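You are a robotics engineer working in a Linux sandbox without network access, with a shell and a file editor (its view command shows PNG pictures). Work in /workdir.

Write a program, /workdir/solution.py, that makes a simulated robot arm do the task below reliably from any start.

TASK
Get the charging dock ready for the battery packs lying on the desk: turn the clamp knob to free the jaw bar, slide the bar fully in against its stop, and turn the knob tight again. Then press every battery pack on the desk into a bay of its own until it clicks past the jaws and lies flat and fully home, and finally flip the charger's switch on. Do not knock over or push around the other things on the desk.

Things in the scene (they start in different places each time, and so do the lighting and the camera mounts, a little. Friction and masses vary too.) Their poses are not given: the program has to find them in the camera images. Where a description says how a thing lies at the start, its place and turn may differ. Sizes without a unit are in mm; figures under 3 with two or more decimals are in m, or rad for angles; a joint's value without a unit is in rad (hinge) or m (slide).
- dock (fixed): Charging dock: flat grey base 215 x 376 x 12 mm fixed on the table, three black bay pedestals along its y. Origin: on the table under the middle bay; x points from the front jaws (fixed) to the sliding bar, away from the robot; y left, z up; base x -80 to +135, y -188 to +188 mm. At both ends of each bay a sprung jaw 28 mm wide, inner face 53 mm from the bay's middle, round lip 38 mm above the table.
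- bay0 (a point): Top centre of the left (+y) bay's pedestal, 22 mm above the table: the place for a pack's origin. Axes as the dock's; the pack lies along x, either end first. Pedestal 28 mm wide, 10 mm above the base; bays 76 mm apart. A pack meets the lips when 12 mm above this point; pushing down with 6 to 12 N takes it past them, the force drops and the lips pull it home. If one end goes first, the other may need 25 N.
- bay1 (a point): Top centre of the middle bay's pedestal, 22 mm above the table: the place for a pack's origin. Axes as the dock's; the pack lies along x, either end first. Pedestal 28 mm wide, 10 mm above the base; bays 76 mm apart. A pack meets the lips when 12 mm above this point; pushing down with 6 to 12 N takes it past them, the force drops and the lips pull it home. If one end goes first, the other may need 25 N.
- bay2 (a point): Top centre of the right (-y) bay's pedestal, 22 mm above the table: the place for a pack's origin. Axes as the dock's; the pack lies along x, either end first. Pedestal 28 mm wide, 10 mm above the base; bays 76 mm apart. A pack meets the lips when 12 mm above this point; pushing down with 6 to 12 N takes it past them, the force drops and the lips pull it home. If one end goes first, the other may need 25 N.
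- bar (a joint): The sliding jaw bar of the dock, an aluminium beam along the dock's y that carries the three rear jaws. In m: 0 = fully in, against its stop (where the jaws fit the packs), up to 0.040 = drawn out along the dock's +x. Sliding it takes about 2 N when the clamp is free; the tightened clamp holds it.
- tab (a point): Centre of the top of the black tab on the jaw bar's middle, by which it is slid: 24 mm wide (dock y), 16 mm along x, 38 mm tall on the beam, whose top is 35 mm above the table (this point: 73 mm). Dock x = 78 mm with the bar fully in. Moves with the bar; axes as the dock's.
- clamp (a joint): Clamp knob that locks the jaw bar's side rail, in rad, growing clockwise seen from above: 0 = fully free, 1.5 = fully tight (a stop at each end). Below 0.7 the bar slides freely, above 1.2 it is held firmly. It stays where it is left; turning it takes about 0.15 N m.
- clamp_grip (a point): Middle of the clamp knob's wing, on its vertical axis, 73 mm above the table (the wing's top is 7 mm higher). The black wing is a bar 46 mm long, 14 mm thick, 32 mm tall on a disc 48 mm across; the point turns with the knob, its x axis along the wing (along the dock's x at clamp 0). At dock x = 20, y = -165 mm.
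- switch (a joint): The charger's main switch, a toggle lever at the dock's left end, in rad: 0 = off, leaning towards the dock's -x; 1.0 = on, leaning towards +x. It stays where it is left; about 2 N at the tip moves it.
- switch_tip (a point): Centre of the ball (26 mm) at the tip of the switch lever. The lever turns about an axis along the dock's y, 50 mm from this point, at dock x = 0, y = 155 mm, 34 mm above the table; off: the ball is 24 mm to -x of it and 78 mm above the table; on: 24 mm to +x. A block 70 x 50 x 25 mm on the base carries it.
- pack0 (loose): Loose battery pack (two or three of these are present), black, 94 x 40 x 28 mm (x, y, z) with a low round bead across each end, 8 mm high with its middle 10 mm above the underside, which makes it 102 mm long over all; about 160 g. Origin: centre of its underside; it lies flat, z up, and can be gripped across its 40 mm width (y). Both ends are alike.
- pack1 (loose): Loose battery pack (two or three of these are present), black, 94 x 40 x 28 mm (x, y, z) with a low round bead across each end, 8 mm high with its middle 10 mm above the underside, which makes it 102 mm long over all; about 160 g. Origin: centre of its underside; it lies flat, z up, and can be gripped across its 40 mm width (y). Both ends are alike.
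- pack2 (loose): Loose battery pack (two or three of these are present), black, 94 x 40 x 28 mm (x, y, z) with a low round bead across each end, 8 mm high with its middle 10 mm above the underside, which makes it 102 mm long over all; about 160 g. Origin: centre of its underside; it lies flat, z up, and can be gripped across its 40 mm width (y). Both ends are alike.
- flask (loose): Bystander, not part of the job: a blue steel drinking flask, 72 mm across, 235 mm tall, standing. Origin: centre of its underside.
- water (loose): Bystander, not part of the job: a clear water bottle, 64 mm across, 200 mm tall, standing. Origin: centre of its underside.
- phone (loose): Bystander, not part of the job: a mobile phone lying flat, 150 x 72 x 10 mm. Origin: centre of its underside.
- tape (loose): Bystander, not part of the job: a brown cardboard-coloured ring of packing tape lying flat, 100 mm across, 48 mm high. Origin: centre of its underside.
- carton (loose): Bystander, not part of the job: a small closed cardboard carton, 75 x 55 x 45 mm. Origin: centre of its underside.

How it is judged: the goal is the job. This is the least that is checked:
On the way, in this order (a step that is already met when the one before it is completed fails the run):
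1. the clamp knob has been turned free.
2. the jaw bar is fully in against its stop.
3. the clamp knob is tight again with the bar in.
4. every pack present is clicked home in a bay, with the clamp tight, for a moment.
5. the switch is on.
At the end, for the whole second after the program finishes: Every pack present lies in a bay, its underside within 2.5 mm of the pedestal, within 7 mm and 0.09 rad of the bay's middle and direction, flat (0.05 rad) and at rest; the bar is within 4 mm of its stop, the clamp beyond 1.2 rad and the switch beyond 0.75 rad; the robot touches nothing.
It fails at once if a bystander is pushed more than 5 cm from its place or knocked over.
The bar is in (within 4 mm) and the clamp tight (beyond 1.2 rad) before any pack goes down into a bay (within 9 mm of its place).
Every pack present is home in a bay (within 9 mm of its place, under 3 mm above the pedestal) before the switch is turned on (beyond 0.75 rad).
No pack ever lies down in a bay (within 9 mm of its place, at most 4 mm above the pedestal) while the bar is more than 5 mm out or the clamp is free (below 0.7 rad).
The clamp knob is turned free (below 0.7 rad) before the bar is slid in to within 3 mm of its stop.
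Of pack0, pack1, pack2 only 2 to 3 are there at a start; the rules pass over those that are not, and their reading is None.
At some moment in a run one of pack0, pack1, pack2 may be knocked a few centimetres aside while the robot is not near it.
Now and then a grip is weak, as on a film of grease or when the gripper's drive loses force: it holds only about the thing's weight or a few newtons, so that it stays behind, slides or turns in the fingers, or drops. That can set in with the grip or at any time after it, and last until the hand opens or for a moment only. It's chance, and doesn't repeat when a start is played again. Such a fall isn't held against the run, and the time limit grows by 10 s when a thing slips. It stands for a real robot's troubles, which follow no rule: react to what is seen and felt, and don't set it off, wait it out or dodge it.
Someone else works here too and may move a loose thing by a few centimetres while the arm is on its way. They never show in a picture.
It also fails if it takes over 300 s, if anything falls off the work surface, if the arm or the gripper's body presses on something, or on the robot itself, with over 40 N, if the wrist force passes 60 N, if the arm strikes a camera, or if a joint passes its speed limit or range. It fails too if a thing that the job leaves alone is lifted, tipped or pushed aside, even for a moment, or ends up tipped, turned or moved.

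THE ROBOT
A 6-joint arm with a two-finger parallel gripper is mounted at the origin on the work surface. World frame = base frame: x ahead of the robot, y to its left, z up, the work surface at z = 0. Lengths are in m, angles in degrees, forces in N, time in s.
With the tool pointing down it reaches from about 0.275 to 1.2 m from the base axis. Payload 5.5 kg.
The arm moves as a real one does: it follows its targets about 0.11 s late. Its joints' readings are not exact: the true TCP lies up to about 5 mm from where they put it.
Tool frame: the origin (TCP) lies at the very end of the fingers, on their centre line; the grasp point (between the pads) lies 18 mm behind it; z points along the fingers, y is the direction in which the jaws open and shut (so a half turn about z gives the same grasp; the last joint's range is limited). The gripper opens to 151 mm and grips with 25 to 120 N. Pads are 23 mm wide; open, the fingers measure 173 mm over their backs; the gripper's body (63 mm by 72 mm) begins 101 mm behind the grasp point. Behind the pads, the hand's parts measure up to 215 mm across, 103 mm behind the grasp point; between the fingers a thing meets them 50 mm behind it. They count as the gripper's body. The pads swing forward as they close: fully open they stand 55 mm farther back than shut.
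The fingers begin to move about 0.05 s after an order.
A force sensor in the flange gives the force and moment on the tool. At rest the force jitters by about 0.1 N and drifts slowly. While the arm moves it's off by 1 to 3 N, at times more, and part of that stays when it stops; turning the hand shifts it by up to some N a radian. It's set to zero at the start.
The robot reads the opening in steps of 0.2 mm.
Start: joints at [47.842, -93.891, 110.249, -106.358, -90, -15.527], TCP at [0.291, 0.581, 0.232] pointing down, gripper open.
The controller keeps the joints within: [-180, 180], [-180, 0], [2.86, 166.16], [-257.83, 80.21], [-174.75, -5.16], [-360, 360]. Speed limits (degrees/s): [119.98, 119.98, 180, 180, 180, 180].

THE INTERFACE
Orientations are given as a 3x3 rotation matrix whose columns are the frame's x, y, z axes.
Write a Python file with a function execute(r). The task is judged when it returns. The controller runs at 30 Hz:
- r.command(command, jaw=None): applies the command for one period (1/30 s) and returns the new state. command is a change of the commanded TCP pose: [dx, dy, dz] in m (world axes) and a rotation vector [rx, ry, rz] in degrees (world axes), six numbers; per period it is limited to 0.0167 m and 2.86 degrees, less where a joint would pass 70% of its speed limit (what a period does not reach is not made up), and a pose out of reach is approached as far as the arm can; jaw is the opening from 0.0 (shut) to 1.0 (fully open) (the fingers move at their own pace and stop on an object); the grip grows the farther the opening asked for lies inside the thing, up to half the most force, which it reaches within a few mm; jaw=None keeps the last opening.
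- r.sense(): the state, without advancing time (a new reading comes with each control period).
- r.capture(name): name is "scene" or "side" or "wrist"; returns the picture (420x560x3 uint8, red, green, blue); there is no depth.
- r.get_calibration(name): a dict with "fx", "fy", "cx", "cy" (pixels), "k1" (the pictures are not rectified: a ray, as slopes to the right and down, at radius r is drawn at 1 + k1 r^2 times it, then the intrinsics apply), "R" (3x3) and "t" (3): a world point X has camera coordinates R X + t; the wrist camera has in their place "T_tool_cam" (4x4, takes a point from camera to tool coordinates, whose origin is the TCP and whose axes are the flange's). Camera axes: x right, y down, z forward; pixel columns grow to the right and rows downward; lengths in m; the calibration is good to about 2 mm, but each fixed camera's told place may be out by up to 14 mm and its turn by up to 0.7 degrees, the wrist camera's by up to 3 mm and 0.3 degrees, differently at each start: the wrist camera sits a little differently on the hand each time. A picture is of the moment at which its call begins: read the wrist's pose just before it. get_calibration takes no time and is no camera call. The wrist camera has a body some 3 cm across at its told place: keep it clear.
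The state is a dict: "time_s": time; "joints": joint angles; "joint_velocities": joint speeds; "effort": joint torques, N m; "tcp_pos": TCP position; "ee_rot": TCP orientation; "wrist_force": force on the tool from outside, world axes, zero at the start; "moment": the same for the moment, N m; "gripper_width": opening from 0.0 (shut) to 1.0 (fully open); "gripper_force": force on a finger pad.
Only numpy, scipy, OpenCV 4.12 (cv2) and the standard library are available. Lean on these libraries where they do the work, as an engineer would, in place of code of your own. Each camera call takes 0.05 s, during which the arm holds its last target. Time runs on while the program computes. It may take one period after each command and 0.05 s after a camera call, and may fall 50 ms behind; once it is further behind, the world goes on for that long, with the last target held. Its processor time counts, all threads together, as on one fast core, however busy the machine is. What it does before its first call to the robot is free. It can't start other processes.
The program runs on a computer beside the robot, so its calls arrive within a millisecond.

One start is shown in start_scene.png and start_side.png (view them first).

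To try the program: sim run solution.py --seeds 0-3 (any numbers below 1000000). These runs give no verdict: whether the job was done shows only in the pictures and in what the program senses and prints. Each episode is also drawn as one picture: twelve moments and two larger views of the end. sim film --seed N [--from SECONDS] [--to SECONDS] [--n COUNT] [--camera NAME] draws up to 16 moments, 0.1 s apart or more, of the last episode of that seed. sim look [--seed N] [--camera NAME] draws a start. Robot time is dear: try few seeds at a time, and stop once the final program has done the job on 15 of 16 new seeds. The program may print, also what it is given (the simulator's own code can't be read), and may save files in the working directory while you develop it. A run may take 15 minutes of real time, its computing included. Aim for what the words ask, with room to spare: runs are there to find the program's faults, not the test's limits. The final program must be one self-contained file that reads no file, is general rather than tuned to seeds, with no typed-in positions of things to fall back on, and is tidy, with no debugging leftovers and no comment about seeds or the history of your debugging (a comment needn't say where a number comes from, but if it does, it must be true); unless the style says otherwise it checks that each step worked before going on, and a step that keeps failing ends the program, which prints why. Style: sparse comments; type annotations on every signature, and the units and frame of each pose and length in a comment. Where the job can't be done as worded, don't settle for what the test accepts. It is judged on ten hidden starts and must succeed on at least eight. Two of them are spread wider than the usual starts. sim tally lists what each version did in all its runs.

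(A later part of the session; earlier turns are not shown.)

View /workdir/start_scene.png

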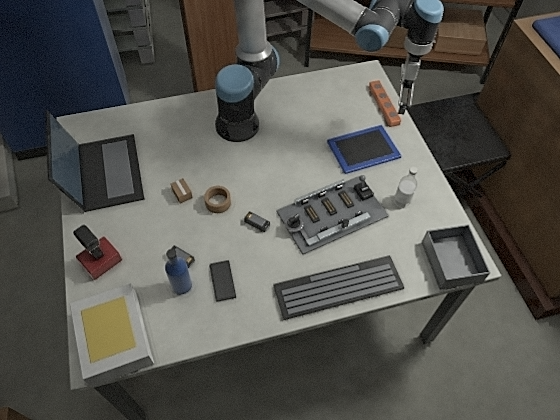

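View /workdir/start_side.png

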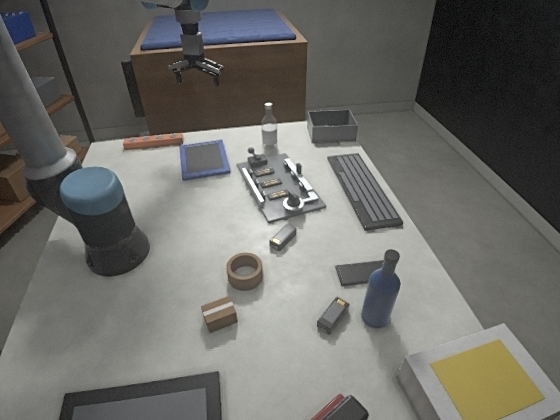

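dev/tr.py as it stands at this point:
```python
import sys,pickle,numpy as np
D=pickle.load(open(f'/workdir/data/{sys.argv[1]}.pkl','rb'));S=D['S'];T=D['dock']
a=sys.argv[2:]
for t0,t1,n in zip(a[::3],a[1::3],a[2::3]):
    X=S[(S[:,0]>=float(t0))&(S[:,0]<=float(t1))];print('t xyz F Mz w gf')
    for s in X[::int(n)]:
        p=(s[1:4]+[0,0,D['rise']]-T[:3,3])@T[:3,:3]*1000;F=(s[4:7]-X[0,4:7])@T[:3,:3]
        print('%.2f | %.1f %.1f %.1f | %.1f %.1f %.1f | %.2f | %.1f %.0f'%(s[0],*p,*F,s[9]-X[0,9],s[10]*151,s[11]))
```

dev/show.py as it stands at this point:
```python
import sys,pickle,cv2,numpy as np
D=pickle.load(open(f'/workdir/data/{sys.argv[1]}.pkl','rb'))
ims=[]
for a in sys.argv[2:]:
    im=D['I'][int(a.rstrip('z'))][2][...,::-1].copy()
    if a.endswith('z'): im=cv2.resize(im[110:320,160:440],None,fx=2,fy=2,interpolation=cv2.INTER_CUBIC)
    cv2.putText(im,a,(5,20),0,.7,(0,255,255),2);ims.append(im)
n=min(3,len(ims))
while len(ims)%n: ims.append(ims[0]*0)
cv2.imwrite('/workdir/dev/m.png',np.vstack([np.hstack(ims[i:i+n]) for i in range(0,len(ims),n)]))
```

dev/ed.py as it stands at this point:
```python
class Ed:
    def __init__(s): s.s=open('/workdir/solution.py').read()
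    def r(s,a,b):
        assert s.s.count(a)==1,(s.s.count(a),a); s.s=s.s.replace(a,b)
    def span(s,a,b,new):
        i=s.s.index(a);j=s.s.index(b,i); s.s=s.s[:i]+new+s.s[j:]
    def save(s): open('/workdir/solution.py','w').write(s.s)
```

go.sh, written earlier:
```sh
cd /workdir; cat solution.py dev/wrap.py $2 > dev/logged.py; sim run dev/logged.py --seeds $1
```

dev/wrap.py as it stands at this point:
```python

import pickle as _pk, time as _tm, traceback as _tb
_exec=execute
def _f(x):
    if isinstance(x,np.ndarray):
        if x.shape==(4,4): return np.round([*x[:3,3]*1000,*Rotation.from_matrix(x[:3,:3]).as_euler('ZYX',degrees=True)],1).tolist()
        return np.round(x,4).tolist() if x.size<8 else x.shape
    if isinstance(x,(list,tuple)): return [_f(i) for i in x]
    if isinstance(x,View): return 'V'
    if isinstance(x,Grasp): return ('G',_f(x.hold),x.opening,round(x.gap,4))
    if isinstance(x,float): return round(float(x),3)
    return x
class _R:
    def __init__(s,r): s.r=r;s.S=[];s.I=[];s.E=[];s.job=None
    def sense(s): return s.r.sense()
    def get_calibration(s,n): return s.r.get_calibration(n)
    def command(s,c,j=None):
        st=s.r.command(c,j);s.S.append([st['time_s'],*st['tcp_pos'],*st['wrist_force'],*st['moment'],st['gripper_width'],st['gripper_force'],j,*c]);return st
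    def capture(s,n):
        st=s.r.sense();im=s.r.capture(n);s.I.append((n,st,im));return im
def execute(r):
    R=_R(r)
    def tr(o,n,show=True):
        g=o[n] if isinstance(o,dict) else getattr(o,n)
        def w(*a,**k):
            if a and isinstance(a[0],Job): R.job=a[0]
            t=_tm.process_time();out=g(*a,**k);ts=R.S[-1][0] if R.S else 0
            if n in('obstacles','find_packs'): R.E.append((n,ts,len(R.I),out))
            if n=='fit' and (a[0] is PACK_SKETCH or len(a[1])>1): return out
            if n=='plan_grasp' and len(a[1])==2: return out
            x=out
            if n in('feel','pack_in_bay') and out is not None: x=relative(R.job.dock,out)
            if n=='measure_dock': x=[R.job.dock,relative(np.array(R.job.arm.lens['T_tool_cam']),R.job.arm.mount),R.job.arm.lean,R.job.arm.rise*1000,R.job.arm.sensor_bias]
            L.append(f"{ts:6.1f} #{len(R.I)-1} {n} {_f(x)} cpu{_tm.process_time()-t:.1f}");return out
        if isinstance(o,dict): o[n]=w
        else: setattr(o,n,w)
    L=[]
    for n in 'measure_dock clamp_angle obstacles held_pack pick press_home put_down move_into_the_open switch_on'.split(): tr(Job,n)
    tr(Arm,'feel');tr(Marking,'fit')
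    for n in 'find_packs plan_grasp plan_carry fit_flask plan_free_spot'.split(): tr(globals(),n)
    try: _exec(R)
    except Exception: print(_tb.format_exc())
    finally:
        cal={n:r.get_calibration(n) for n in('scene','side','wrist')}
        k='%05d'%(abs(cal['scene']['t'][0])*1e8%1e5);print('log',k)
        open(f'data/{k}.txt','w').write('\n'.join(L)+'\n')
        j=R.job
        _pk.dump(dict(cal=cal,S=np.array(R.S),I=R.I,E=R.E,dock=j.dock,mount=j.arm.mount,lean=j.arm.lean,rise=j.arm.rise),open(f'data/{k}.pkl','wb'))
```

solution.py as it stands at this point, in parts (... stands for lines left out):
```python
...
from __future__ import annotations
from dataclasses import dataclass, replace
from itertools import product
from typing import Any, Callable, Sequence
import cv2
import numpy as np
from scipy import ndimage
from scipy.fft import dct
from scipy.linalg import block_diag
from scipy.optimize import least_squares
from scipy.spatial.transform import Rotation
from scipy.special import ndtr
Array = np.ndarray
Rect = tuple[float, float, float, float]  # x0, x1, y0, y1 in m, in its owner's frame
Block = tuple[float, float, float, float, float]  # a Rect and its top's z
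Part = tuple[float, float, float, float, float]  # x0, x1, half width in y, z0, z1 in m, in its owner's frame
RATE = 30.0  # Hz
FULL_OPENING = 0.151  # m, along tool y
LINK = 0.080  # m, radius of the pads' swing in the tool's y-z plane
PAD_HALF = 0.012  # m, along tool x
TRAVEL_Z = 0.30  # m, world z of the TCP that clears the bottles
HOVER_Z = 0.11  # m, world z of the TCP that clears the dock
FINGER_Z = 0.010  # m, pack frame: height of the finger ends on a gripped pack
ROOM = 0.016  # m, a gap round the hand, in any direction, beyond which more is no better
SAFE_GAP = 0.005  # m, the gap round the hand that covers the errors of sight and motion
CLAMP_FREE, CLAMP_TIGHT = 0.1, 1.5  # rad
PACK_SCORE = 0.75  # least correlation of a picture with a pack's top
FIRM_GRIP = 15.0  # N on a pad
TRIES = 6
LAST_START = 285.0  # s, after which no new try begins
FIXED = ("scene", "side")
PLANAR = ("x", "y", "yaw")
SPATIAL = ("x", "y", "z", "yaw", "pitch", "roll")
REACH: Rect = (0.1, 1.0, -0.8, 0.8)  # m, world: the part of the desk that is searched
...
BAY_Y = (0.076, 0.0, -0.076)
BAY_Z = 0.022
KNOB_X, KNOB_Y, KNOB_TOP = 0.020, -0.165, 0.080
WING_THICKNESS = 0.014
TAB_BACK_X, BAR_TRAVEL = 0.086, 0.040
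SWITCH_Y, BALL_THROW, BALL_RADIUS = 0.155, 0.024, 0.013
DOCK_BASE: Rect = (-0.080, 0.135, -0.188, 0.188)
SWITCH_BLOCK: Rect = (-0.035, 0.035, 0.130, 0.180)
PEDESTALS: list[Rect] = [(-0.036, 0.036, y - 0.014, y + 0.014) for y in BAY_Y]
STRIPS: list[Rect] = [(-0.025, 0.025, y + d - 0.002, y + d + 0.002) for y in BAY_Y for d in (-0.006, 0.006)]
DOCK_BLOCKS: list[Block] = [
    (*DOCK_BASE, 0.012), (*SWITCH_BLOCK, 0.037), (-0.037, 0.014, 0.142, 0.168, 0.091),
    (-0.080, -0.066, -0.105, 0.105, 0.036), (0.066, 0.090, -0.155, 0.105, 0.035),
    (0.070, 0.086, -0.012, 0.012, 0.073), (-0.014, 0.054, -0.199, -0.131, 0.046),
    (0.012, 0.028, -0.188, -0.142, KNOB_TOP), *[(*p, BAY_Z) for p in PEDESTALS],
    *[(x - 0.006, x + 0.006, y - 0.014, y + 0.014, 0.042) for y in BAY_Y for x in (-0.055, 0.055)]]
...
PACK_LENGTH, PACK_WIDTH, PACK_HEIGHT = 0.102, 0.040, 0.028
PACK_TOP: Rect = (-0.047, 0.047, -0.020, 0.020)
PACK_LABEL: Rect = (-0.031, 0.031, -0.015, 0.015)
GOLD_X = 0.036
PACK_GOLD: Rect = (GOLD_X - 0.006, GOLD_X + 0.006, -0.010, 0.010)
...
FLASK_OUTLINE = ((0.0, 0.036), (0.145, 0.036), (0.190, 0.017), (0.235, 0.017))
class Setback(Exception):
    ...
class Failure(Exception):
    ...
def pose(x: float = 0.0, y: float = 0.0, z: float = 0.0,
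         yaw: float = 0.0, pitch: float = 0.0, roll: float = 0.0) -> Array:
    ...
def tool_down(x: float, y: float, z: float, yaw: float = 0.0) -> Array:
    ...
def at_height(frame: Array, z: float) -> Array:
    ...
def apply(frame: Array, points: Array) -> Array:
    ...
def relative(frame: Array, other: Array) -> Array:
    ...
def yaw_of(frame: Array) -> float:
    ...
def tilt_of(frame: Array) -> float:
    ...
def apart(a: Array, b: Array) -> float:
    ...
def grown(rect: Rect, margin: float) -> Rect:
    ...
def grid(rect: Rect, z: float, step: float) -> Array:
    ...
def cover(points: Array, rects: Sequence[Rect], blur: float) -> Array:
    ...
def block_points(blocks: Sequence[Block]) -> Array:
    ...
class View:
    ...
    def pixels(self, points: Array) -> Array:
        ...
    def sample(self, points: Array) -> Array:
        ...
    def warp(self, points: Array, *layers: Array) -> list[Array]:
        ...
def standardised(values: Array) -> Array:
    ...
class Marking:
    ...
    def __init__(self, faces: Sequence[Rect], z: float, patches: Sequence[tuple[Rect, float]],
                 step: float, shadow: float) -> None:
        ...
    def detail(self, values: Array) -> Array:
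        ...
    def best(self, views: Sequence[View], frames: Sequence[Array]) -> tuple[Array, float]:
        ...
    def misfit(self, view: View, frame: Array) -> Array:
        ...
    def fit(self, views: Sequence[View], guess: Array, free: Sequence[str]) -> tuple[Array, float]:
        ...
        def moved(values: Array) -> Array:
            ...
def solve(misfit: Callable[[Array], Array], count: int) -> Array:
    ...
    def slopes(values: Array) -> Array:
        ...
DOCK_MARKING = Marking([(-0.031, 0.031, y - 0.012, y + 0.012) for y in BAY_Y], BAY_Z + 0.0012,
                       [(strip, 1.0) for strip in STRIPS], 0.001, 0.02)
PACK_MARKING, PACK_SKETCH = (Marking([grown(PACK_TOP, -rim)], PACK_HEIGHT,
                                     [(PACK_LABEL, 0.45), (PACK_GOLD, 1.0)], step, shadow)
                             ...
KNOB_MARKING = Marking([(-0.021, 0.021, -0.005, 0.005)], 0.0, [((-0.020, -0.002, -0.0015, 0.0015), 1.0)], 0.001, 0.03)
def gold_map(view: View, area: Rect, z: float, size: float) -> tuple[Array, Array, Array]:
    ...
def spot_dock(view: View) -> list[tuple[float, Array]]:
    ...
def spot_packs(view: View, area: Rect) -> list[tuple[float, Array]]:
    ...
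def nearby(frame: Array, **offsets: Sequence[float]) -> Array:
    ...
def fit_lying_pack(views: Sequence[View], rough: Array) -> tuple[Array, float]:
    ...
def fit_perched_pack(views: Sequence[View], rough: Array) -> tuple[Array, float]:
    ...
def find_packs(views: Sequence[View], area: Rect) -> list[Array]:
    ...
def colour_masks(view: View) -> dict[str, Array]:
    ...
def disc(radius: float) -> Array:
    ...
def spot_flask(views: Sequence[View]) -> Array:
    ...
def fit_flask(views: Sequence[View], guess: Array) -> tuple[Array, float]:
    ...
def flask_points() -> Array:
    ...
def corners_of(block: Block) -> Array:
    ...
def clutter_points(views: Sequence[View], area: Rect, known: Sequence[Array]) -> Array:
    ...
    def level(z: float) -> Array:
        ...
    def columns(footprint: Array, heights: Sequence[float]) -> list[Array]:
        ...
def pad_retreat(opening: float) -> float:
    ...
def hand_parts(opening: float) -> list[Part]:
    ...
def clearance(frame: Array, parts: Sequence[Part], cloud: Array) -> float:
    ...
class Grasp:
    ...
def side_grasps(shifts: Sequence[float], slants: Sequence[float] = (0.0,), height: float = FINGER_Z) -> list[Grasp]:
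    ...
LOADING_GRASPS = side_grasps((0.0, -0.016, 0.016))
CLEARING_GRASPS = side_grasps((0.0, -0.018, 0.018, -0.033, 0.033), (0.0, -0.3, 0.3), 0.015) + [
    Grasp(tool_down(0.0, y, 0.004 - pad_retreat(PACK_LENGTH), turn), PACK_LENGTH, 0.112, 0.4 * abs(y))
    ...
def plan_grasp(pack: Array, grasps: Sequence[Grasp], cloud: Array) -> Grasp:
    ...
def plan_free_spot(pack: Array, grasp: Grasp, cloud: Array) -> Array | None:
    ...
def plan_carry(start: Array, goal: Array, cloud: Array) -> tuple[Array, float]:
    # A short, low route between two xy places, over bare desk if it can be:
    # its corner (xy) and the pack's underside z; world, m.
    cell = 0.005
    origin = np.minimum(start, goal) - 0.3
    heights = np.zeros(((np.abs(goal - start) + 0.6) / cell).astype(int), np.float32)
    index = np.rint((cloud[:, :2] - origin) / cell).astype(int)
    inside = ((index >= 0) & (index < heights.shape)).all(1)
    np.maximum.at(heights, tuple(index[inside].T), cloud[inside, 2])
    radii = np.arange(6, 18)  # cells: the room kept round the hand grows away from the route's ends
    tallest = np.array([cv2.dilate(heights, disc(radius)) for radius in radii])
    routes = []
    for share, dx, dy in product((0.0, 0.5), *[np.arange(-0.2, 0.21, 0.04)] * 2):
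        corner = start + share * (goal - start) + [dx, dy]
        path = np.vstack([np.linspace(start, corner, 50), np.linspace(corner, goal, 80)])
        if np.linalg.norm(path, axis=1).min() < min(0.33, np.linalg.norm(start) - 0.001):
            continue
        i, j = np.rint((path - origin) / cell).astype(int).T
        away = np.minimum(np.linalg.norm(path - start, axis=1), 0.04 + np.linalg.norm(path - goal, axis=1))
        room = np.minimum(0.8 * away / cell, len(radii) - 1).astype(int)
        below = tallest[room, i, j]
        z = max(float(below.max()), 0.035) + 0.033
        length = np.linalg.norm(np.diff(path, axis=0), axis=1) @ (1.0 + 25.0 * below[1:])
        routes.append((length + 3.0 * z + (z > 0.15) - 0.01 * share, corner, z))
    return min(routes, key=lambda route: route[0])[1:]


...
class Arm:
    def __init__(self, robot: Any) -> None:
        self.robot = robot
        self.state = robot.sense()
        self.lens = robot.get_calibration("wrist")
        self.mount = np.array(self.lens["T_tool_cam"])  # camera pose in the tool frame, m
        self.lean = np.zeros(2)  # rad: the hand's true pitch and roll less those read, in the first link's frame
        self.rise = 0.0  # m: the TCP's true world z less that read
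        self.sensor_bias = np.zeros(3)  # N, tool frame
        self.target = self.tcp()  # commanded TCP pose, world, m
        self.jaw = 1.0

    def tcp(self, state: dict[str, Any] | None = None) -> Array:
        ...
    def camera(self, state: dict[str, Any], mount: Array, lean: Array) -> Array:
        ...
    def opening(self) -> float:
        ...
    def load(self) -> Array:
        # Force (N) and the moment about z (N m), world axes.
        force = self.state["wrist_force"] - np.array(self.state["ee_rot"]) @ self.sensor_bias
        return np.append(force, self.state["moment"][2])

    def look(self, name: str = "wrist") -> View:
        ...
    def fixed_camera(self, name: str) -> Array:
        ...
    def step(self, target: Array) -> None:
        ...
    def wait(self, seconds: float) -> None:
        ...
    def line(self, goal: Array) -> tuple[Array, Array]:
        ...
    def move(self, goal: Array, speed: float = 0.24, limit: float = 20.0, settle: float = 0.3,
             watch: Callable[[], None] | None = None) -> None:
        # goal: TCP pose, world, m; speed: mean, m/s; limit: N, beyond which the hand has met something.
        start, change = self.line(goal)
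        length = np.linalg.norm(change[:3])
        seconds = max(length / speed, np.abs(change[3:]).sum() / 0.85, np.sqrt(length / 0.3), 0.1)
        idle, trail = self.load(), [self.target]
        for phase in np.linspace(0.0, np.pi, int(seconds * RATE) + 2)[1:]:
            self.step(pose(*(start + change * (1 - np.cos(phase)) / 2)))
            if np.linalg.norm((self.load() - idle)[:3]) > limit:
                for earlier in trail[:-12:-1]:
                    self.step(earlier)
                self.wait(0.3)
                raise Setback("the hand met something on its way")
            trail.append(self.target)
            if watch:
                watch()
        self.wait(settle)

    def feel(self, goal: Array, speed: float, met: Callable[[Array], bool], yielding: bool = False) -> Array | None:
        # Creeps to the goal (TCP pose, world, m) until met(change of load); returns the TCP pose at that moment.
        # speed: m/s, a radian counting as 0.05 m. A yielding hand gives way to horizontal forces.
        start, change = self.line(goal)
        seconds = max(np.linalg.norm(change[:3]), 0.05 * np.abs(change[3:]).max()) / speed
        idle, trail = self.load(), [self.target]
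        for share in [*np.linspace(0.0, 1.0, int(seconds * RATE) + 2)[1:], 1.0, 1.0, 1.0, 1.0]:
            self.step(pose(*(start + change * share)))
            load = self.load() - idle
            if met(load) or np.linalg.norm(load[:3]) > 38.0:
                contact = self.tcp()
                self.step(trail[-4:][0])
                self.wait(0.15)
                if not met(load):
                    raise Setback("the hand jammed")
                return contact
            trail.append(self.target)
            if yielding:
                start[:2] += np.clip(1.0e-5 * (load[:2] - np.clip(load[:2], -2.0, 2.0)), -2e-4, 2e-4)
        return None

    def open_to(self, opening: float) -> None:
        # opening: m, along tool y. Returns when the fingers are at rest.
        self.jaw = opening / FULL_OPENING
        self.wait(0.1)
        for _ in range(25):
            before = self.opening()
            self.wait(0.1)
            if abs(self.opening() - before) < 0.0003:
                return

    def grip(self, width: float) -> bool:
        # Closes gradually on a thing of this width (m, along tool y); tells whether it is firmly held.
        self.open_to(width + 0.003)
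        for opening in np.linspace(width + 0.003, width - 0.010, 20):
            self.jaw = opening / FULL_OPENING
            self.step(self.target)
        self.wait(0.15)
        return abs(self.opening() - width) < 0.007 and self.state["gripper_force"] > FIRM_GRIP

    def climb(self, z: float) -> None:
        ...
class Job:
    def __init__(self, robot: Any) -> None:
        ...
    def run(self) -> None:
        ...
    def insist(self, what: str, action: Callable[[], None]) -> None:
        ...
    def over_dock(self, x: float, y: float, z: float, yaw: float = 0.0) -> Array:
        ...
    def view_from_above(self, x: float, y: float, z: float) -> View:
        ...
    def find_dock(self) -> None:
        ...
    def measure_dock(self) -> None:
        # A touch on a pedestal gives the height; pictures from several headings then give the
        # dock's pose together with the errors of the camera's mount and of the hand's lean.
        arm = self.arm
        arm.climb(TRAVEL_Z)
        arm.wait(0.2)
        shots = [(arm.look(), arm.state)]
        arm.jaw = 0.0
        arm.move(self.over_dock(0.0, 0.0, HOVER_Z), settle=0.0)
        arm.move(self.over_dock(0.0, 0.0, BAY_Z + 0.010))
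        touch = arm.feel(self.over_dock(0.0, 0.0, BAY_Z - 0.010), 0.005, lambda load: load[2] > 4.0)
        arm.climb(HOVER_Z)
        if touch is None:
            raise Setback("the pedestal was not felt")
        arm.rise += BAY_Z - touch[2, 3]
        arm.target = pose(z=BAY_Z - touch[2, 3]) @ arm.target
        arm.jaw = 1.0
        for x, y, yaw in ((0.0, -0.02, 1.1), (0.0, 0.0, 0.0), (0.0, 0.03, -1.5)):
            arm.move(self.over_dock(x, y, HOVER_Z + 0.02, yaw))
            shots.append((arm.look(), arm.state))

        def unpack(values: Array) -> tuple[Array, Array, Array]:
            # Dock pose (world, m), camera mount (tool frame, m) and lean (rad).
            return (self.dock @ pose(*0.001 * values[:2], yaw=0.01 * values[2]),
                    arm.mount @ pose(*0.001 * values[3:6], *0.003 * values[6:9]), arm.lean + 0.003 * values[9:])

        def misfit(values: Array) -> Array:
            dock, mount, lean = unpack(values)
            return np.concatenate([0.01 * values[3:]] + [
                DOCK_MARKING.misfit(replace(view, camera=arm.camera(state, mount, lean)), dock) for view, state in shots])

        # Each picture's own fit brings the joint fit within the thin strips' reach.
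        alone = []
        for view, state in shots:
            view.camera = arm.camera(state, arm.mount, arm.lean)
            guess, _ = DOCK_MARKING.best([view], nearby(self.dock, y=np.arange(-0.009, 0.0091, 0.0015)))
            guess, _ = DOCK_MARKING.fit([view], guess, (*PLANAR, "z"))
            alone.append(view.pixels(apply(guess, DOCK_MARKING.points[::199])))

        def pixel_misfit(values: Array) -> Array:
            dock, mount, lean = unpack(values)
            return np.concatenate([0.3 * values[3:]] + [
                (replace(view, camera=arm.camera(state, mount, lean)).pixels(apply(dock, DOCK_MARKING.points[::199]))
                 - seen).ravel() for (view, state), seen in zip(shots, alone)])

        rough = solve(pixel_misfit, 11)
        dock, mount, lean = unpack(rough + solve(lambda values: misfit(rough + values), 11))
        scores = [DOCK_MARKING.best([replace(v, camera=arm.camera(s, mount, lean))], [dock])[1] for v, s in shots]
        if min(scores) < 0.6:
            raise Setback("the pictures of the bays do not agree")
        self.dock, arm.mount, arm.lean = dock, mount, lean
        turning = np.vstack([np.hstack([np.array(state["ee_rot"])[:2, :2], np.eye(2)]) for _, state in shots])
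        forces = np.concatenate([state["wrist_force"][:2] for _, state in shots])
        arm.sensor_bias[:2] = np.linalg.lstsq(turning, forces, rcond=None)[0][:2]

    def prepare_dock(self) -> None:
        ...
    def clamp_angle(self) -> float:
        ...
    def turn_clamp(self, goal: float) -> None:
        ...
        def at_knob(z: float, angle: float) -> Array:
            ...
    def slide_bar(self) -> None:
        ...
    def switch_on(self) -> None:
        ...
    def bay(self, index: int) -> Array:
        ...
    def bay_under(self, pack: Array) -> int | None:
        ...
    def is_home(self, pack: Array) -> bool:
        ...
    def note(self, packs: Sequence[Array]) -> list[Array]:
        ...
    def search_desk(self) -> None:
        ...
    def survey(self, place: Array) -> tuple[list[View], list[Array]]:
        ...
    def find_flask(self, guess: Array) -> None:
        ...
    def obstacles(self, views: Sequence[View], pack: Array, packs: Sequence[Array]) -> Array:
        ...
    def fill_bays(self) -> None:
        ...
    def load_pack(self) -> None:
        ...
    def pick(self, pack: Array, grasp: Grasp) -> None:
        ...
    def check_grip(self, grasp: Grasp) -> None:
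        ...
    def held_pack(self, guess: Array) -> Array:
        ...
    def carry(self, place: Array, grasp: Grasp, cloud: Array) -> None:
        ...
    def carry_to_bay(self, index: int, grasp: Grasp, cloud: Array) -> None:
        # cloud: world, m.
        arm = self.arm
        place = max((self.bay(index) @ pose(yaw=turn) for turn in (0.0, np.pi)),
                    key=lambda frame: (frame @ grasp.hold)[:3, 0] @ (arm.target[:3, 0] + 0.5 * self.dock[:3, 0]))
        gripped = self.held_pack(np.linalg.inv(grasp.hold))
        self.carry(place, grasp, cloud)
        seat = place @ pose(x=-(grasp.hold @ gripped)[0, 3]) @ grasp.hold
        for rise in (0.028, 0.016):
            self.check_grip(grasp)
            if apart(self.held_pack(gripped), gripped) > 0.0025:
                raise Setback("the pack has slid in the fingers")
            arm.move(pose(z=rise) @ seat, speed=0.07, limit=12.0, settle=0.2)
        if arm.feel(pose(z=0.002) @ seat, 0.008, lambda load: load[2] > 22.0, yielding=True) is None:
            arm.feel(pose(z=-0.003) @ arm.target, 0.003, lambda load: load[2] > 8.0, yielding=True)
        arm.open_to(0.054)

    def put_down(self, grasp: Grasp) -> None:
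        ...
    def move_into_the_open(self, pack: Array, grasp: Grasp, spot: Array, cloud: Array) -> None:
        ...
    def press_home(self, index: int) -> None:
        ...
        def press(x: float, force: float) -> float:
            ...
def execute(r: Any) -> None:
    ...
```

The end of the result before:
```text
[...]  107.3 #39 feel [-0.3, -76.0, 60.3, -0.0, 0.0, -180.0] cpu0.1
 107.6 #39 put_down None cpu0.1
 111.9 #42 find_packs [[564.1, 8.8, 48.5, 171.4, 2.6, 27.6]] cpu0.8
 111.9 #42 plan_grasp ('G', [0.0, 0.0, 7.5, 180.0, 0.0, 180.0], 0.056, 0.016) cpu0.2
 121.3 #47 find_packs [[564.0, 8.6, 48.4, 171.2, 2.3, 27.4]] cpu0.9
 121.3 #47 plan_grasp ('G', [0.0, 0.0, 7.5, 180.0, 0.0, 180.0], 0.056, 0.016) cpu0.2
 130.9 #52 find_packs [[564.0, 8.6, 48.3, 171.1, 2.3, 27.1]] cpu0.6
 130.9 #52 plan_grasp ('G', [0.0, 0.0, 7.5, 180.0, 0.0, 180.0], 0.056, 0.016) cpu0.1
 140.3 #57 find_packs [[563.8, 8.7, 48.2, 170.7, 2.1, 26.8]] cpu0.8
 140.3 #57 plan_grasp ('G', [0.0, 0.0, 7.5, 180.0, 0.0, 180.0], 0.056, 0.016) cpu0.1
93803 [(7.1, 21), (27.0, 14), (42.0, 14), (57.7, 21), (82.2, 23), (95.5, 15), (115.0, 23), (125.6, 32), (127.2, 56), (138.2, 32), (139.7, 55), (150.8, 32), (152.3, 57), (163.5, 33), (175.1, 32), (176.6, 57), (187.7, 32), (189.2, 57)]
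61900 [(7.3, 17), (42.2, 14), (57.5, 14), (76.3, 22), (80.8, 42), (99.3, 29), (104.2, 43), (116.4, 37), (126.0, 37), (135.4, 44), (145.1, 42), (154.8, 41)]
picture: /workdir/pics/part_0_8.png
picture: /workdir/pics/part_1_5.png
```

```bash
cd /workdir; python3 dev/tr.py 93803 124.5 127.4 3 162.4 164 3; python3 dev/tr.py 61900 115.8 116.8 2; python3 dev/show.py 61900 20 21 22 30 31 32 41 43 44; cp dev/m.png dev/a.png; sim film --seed 5 --from 113 --to 118 --n 4 --camera side
```

View /workdir/dev/a.png

View /workdir/pics/film_18_5.png

```text
t xyz F Mz w gf
124.50 | -38.7 -258.4 24.9 | 0.0 0.0 0.0 | 0.00 | 48.0 0
124.60 | -38.7 -258.3 19.1 | 0.3 1.0 -0.9 | 0.01 | 48.0 0
124.70 | -38.8 -258.3 13.4 | -0.2 0.2 -1.0 | -0.02 | 48.0 0
124.80 | -38.9 -258.2 9.3 | -0.2 0.1 -1.0 | 0.01 | 48.0 0
124.90 | -38.9 -258.2 7.7 | 0.4 0.3 -1.3 | 0.00 | 48.0 0
125.00 | -38.8 -258.2 7.4 | 0.6 0.4 -1.0 | -0.01 | 46.5 0
125.10 | -38.8 -258.3 7.4 | 0.4 0.4 -0.9 | 0.01 | 42.9 0
125.20 | -38.8 -258.3 7.5 | 0.3 0.3 -1.1 | -0.01 | 42.9 0
125.30 | -38.8 -258.3 7.5 | 0.6 0.5 -0.9 | -0.00 | 42.9 0
125.40 | -38.8 -258.3 7.5 | 0.4 0.5 -0.9 | -0.01 | 41.2 0
125.50 | -38.7 -258.3 7.6 | -3.8 5.5 9.6 | -0.02 | 39.4 15
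125.60 | -38.6 -258.3 7.8 | -9.6 10.0 23.3 | -0.00 | 38.3 44
125.70 | -38.6 -258.4 7.9 | -10.1 10.1 25.2 | -0.01 | 37.8 58
125.80 | -38.6 -258.4 7.9 | -9.9 10.0 25.0 | -0.02 | 37.8 58
125.90 | -38.6 -258.4 7.9 | -9.8 9.9 24.9 | -0.02 | 37.8 58
126.00 | -38.6 -258.4 7.9 | -9.8 9.9 25.1 | -0.01 | 37.8 58
126.20 | -38.6 -258.3 8.0 | -7.6 8.2 19.3 | -0.01 | 37.6 59
126.30 | -38.9 -258.2 9.3 | -0.3 0.4 -1.0 | -0.00 | 37.4 61
126.40 | -38.8 -258.3 8.2 | -0.3 0.7 -2.5 | -0.01 | 37.4 61
126.50 | -38.7 -258.3 8.0 | -14.8 12.3 33.4 | -0.00 | 37.4 66
126.60 | -38.7 -258.4 8.0 | -15.2 12.5 33.4 | 0.00 | 37.4 66
126.70 | -38.7 -258.4 8.0 | -15.0 12.3 33.0 | 0.00 | 37.4 66
126.80 | -38.7 -258.3 8.0 | -14.9 12.2 33.0 | -0.02 | 37.4 66
126.90 | -38.7 -258.3 8.0 | -15.2 12.5 33.0 | -0.01 | 37.4 66
127.00 | -38.7 -258.4 8.0 | -15.0 12.4 32.9 | -0.02 | 37.4 66
127.10 | -38.7 -258.4 8.0 | -17.1 14.0 38.9 | -0.02 | 37.4 66
127.20 | -38.7 -258.4 8.0 | -18.0 14.8 38.6 | -0.03 | 37.4 66
127.30 | -38.7 -258.3 8.0 | -15.0 12.2 32.8 | -0.00 | 37.4 66
127.40 | -38.7 -258.3 7.6 | -0.1 0.4 -0.9 | 0.00 | 47.6 0
t xyz F Mz w gf
162.40 | -39.5 -259.7 23.0 | 0.0 0.0 0.0 | 0.00 | 48.0 0
162.50 | -39.5 -259.7 17.1 | 0.5 0.7 0.4 | 0.02 | 48.0 0
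162.60 | -39.6 -259.6 11.8 | 0.7 0.2 -0.0 | 0.01 | 48.0 0
162.70 | -39.7 -259.6 8.5 | 0.5 0.5 -0.9 | 0.00 | 48.0 0
162.80 | -39.6 -259.6 7.5 | 0.3 0.8 0.0 | -0.01 | 48.0 0
162.90 | -39.6 -259.6 7.4 | 0.3 0.6 -0.0 | 0.00 | 43.4 0
163.00 | -39.6 -259.7 7.4 | 0.4 0.6 -0.2 | 0.01 | 42.9 0
163.10 | -39.6 -259.7 7.5 | 0.4 0.7 0.1 | 0.00 | 42.9 0
163.20 | -39.6 -259.7 7.5 | 0.3 0.7 -0.1 | 0.00 | 42.5 0
163.30 | -39.5 -259.6 7.5 | 0.6 0.8 0.6 | 0.01 | 40.5 0
163.40 | -39.4 -259.7 7.6 | -5.2 6.9 14.6 | 0.01 | 39.2 25
163.50 | -39.4 -259.7 7.9 | -11.7 12.1 28.9 | -0.00 | 37.8 54
163.60 | -39.4 -259.7 7.9 | -9.7 10.2 25.7 | -0.01 | 37.8 58
163.70 | -39.4 -259.7 7.9 | -9.7 10.2 25.6 | 0.00 | 37.8 58
163.80 | -39.4 -259.8 7.7 | 0.5 0.8 -2.2 | -0.00 | 39.2 22
163.90 | -39.5 -259.7 7.5 | 0.8 1.0 0.3 | -0.01 | 39.6 12
164.00 | -39.5 -259.7 7.5 | 0.4 0.9 -0.1 | -0.00 | 46.0 0
t xyz F Mz w gf
115.81 | -2.4 -58.4 82.5 | 0.0 0.0 0.0 | 0.00 | 56.0 0
115.88 | -2.7 -60.4 78.7 | 0.3 -0.1 -0.4 | -0.02 | 56.0 0
115.94 | -2.7 -61.3 77.0 | 0.5 -0.2 -0.1 | -0.01 | 56.0 0
116.01 | -2.5 -62.1 75.5 | 1.0 0.1 0.4 | 0.01 | 56.0 0
116.08 | -2.4 -63.2 73.4 | 0.3 0.1 0.3 | -0.01 | 56.0 0
116.14 | -2.3 -64.8 70.4 | 0.5 0.2 0.7 | -0.01 | 56.0 0
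116.21 | -2.2 -66.6 67.0 | 0.8 0.3 0.4 | -0.01 | 56.0 0
116.28 | -2.2 -68.4 63.5 | 0.8 0.0 0.3 | -0.01 | 56.0 0
116.34 | -2.2 -70.1 60.2 | 0.7 -0.7 -0.2 | -0.02 | 56.0 0
116.41 | -1.7 -71.4 58.0 | -8.9 8.7 29.6 | -1.29 | 56.0 13
116.47 | -1.1 -71.8 57.8 | -10.6 8.2 29.4 | -1.52 | 56.0 13
116.54 | -1.4 -71.3 58.6 | 1.5 -1.8 1.4 | 0.14 | 56.0 1
116.61 | -2.1 -70.1 60.3 | 0.5 -1.0 0.1 | -0.02 | 56.0 0
116.67 | -2.3 -68.5 63.3 | 0.5 -0.2 0.1 | -0.00 | 56.0 0
116.74 | -2.3 -66.7 66.8 | -0.0 0.2 -0.5 | 0.01 | 56.0 0
picture: /workdir/pics/part_2_5.png
```

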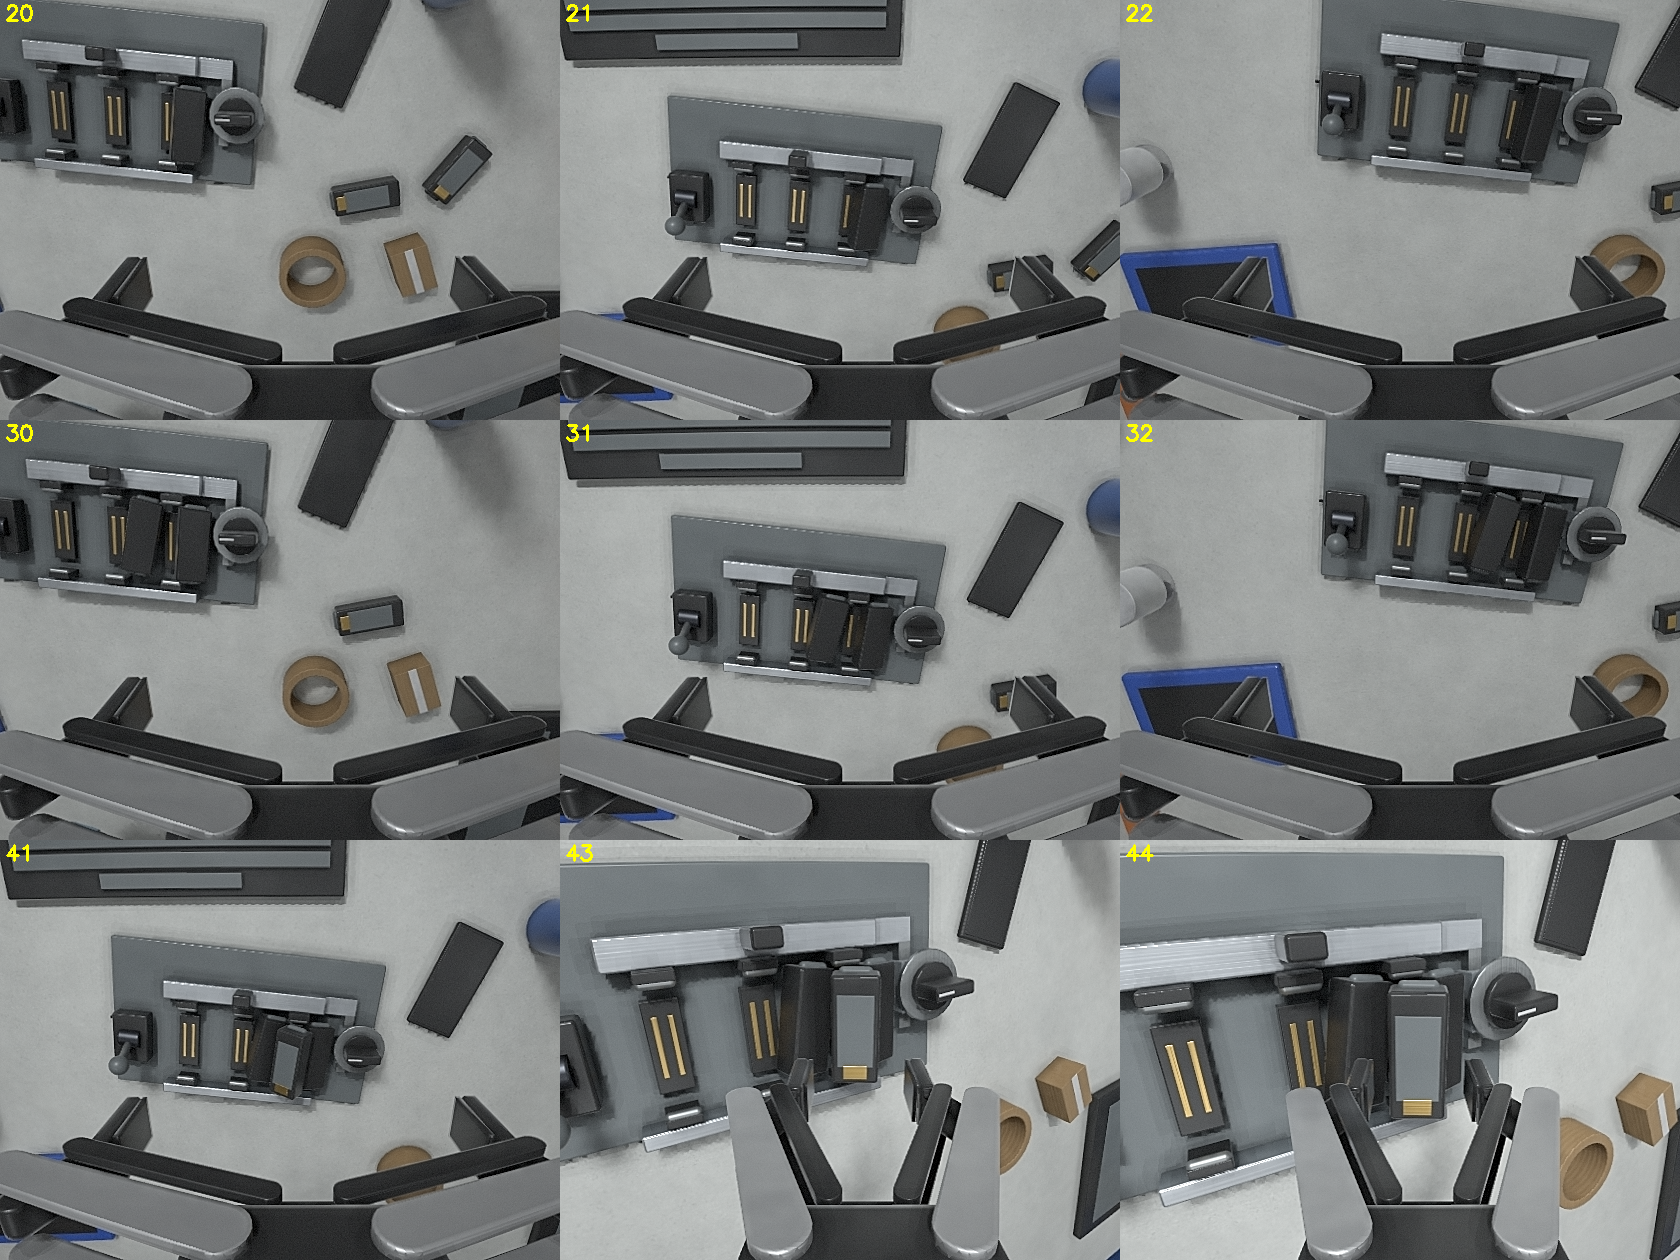

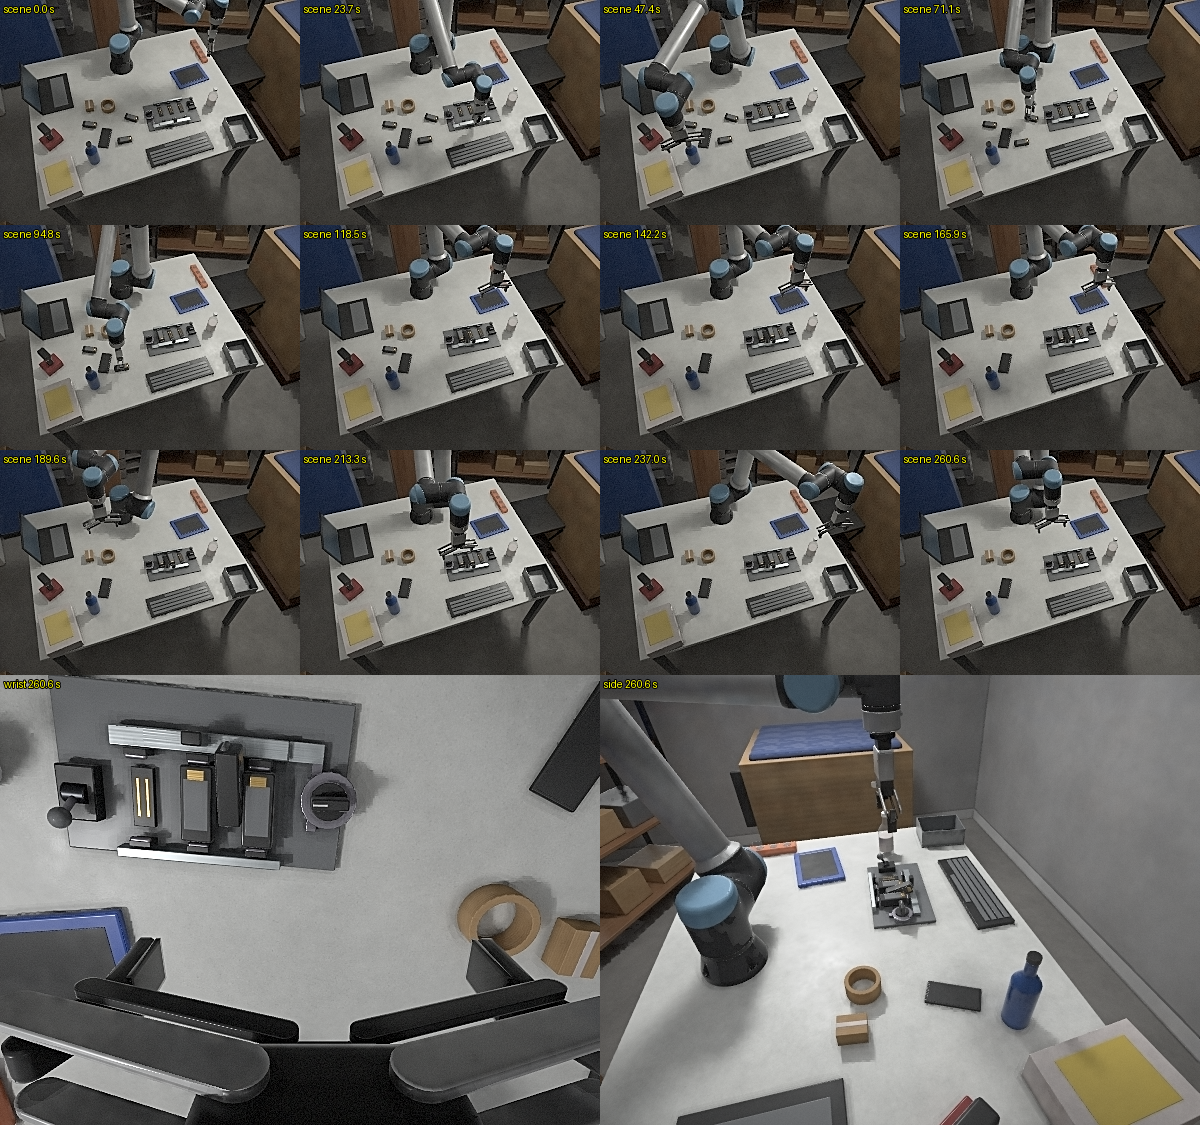

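```bash
cd /workdir/dev; python3 - <<'E'
from ed import Ed
e=Ed()
e.r("        self.target = self.tcp()  # commanded","        self.tare = np.zeros(4)  # as load()\n        self.target = self.tcp()  # commanded")
e.r('''self.state["moment"][2])''','''self.state["moment"][2]) - self.tare''')
e.span("        idle, trail = self.load(), [self.target]\n        for phase","    def open_to(",'''        least, trail = np.inf, [self.target]
        for phase in np.linspace(0.0, np.pi, int(seconds * RATE) + 2)[1:]:
            self.step(pose(*(start + change * (1 - np.cos(phase)) / 2)))
            force = np.linalg.norm(self.load()[:3])
            least = min(least, force)
            if force > least + limit:
                self.step(trail[-8:][0])
                self.wait(0.4)
                self.target = self.tcp()
                raise Setback("the hand met something on its way")
            trail.append(self.target)
            if watch:
                watch()
        self.wait(settle)
        if settle > 0.15 and (goal[2, 3] > HOVER_Z - 0.001 or np.linalg.norm(self.load()[:3]) < 6.0):
            self.tare += self.load()

    def give(self) -> Array:
        # One period's shift (world, m) that eases the force on the hand.
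        force = self.load()[:3]
        return np.clip(1.0e-5 * (force - np.clip(force, -2.0, 2.0)), -2e-4, 2e-4)

    def feel(self, goal: Array, speed: float, met: Callable[[Array], bool], yielding: bool = False) -> Array | None:
        # Creeps to the goal (TCP pose, world, m) until met(load); returns the TCP pose at that moment.
        # speed: m/s, a radian counting as 0.05 m. A yielding hand gives way to horizontal forces.
        start, change = self.line(goal)
        seconds = max(np.linalg.norm(change[:3]), 0.05 * np.abs(change[3:]).max()) / speed
        trail = [self.target]
        for share in [*np.linspace(0.0, 1.0, int(seconds * RATE) + 2), 1.0, 1.0, 1.0]:
            self.step(pose(*(start + change * share)))
            load = self.load()
            if met(load) or np.linalg.norm(load[:3]) > JAM_FORCE:
                contact = self.tcp()
                self.step(trail[-4:][0])
                self.wait(0.15)
                if not met(load):
                    raise Setback("the hand jammed")
                return contact
            trail.append(self.target)
            if yielding:
                start[:2] += self.give()[:2]
        return None

''')
e.span("        for opening in np.linspace(width + 0.003","        return abs(self.opening() - width)",'''        for opening in np.maximum(width + 0.003 - 0.0006 * np.arange(24), width - 0.009):
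            self.jaw = opening / FULL_OPENING
            self.step(pose(*self.give()) @ self.target)
''')
e.r("TRIES = 6","JAM_FORCE = 36.0  # N at the wrist\nTRIES = 6")
e.r("arm.move(self.over_dock(0.0, 0.0, HOVER_Z), settle=0.0)","arm.move(self.over_dock(0.0, 0.0, HOVER_Z), settle=0.2)")
e.r("rcond=None)[0][:2]\n","rcond=None)[0][:2]\n        arm.tare += arm.load()\n")
e.r("0.003, lambda load: load[2] > 8.0, yielding","0.003, lambda load: load[2] > 14.0, yielding")
e.r("length + 3.0 * z","length + 15.0 * z")
e.save()
s=open('wrap.py').read()
s=s.replace("I=R.I,E=R.E","I=R.I[:80],E=[]");open('wrap.py','w').write(s)
E
cd ..; rm data/29386.pkl; time sh dev/go.sh 5-8
```

```text
seed 5: ran (140.98 s, 7.32 s of it while the program computed)
  peaks (forces smoothed over 0.04 s; joint_speed as a share of its limit): {'wrist_N': 22.7, 'joint_speed': 0.57}; upsets: ['pack2 knocked at 62.1 s']
  printed:
    Done: 3 packs are home and the charger is on.
    log 29386
seed 6: ran (138.93 s, 4.9 s of it while the program computed)
  peaks (forces smoothed over 0.04 s; joint_speed as a share of its limit): {'wrist_N': 20.88, 'joint_speed': 0.54}; upsets: ['pack0 knocked at 21.8 s']
  printed:
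    Done: 3 packs are home and the charger is on.
    log 93803
seed 7: ran (134.97 s, 4.44 s of it while the program computed)
  peaks (forces smoothed over 0.04 s; joint_speed as a share of its limit): {'wrist_N': 21.95, 'joint_speed': 0.55}; upsets: ['pack1 knocked at 33.3 s']
  printed:
    Done: 3 packs are home and the charger is on.
    log 61900
seed 8: ran (131.87 s, 5.14 s of it while the program computed)
  peaks (forces smoothed over 0.04 s; joint_speed as a share of its limit): {'wrist_N': 22.43, 'joint_speed': 0.55}; upsets: ['pack2 knocked at 17.2 s', 'pack0 was moved 16 mm at 54.7 s']
  printed:
    Done: 3 packs are home and the charger is on.
    log 41909
seed 5 drawn, picture: /workdir/pics/film_22_5.png
seed 6 drawn, picture: /workdir/pics/film_22_6.png
seed 7 drawn, picture: /workdir/pics/film_22_7.png
seed 8 drawn, picture: /workdir/pics/film_22_8.png
4 run

real	3m55.146s
user	0m0.043s
sys	0m0.015s
```

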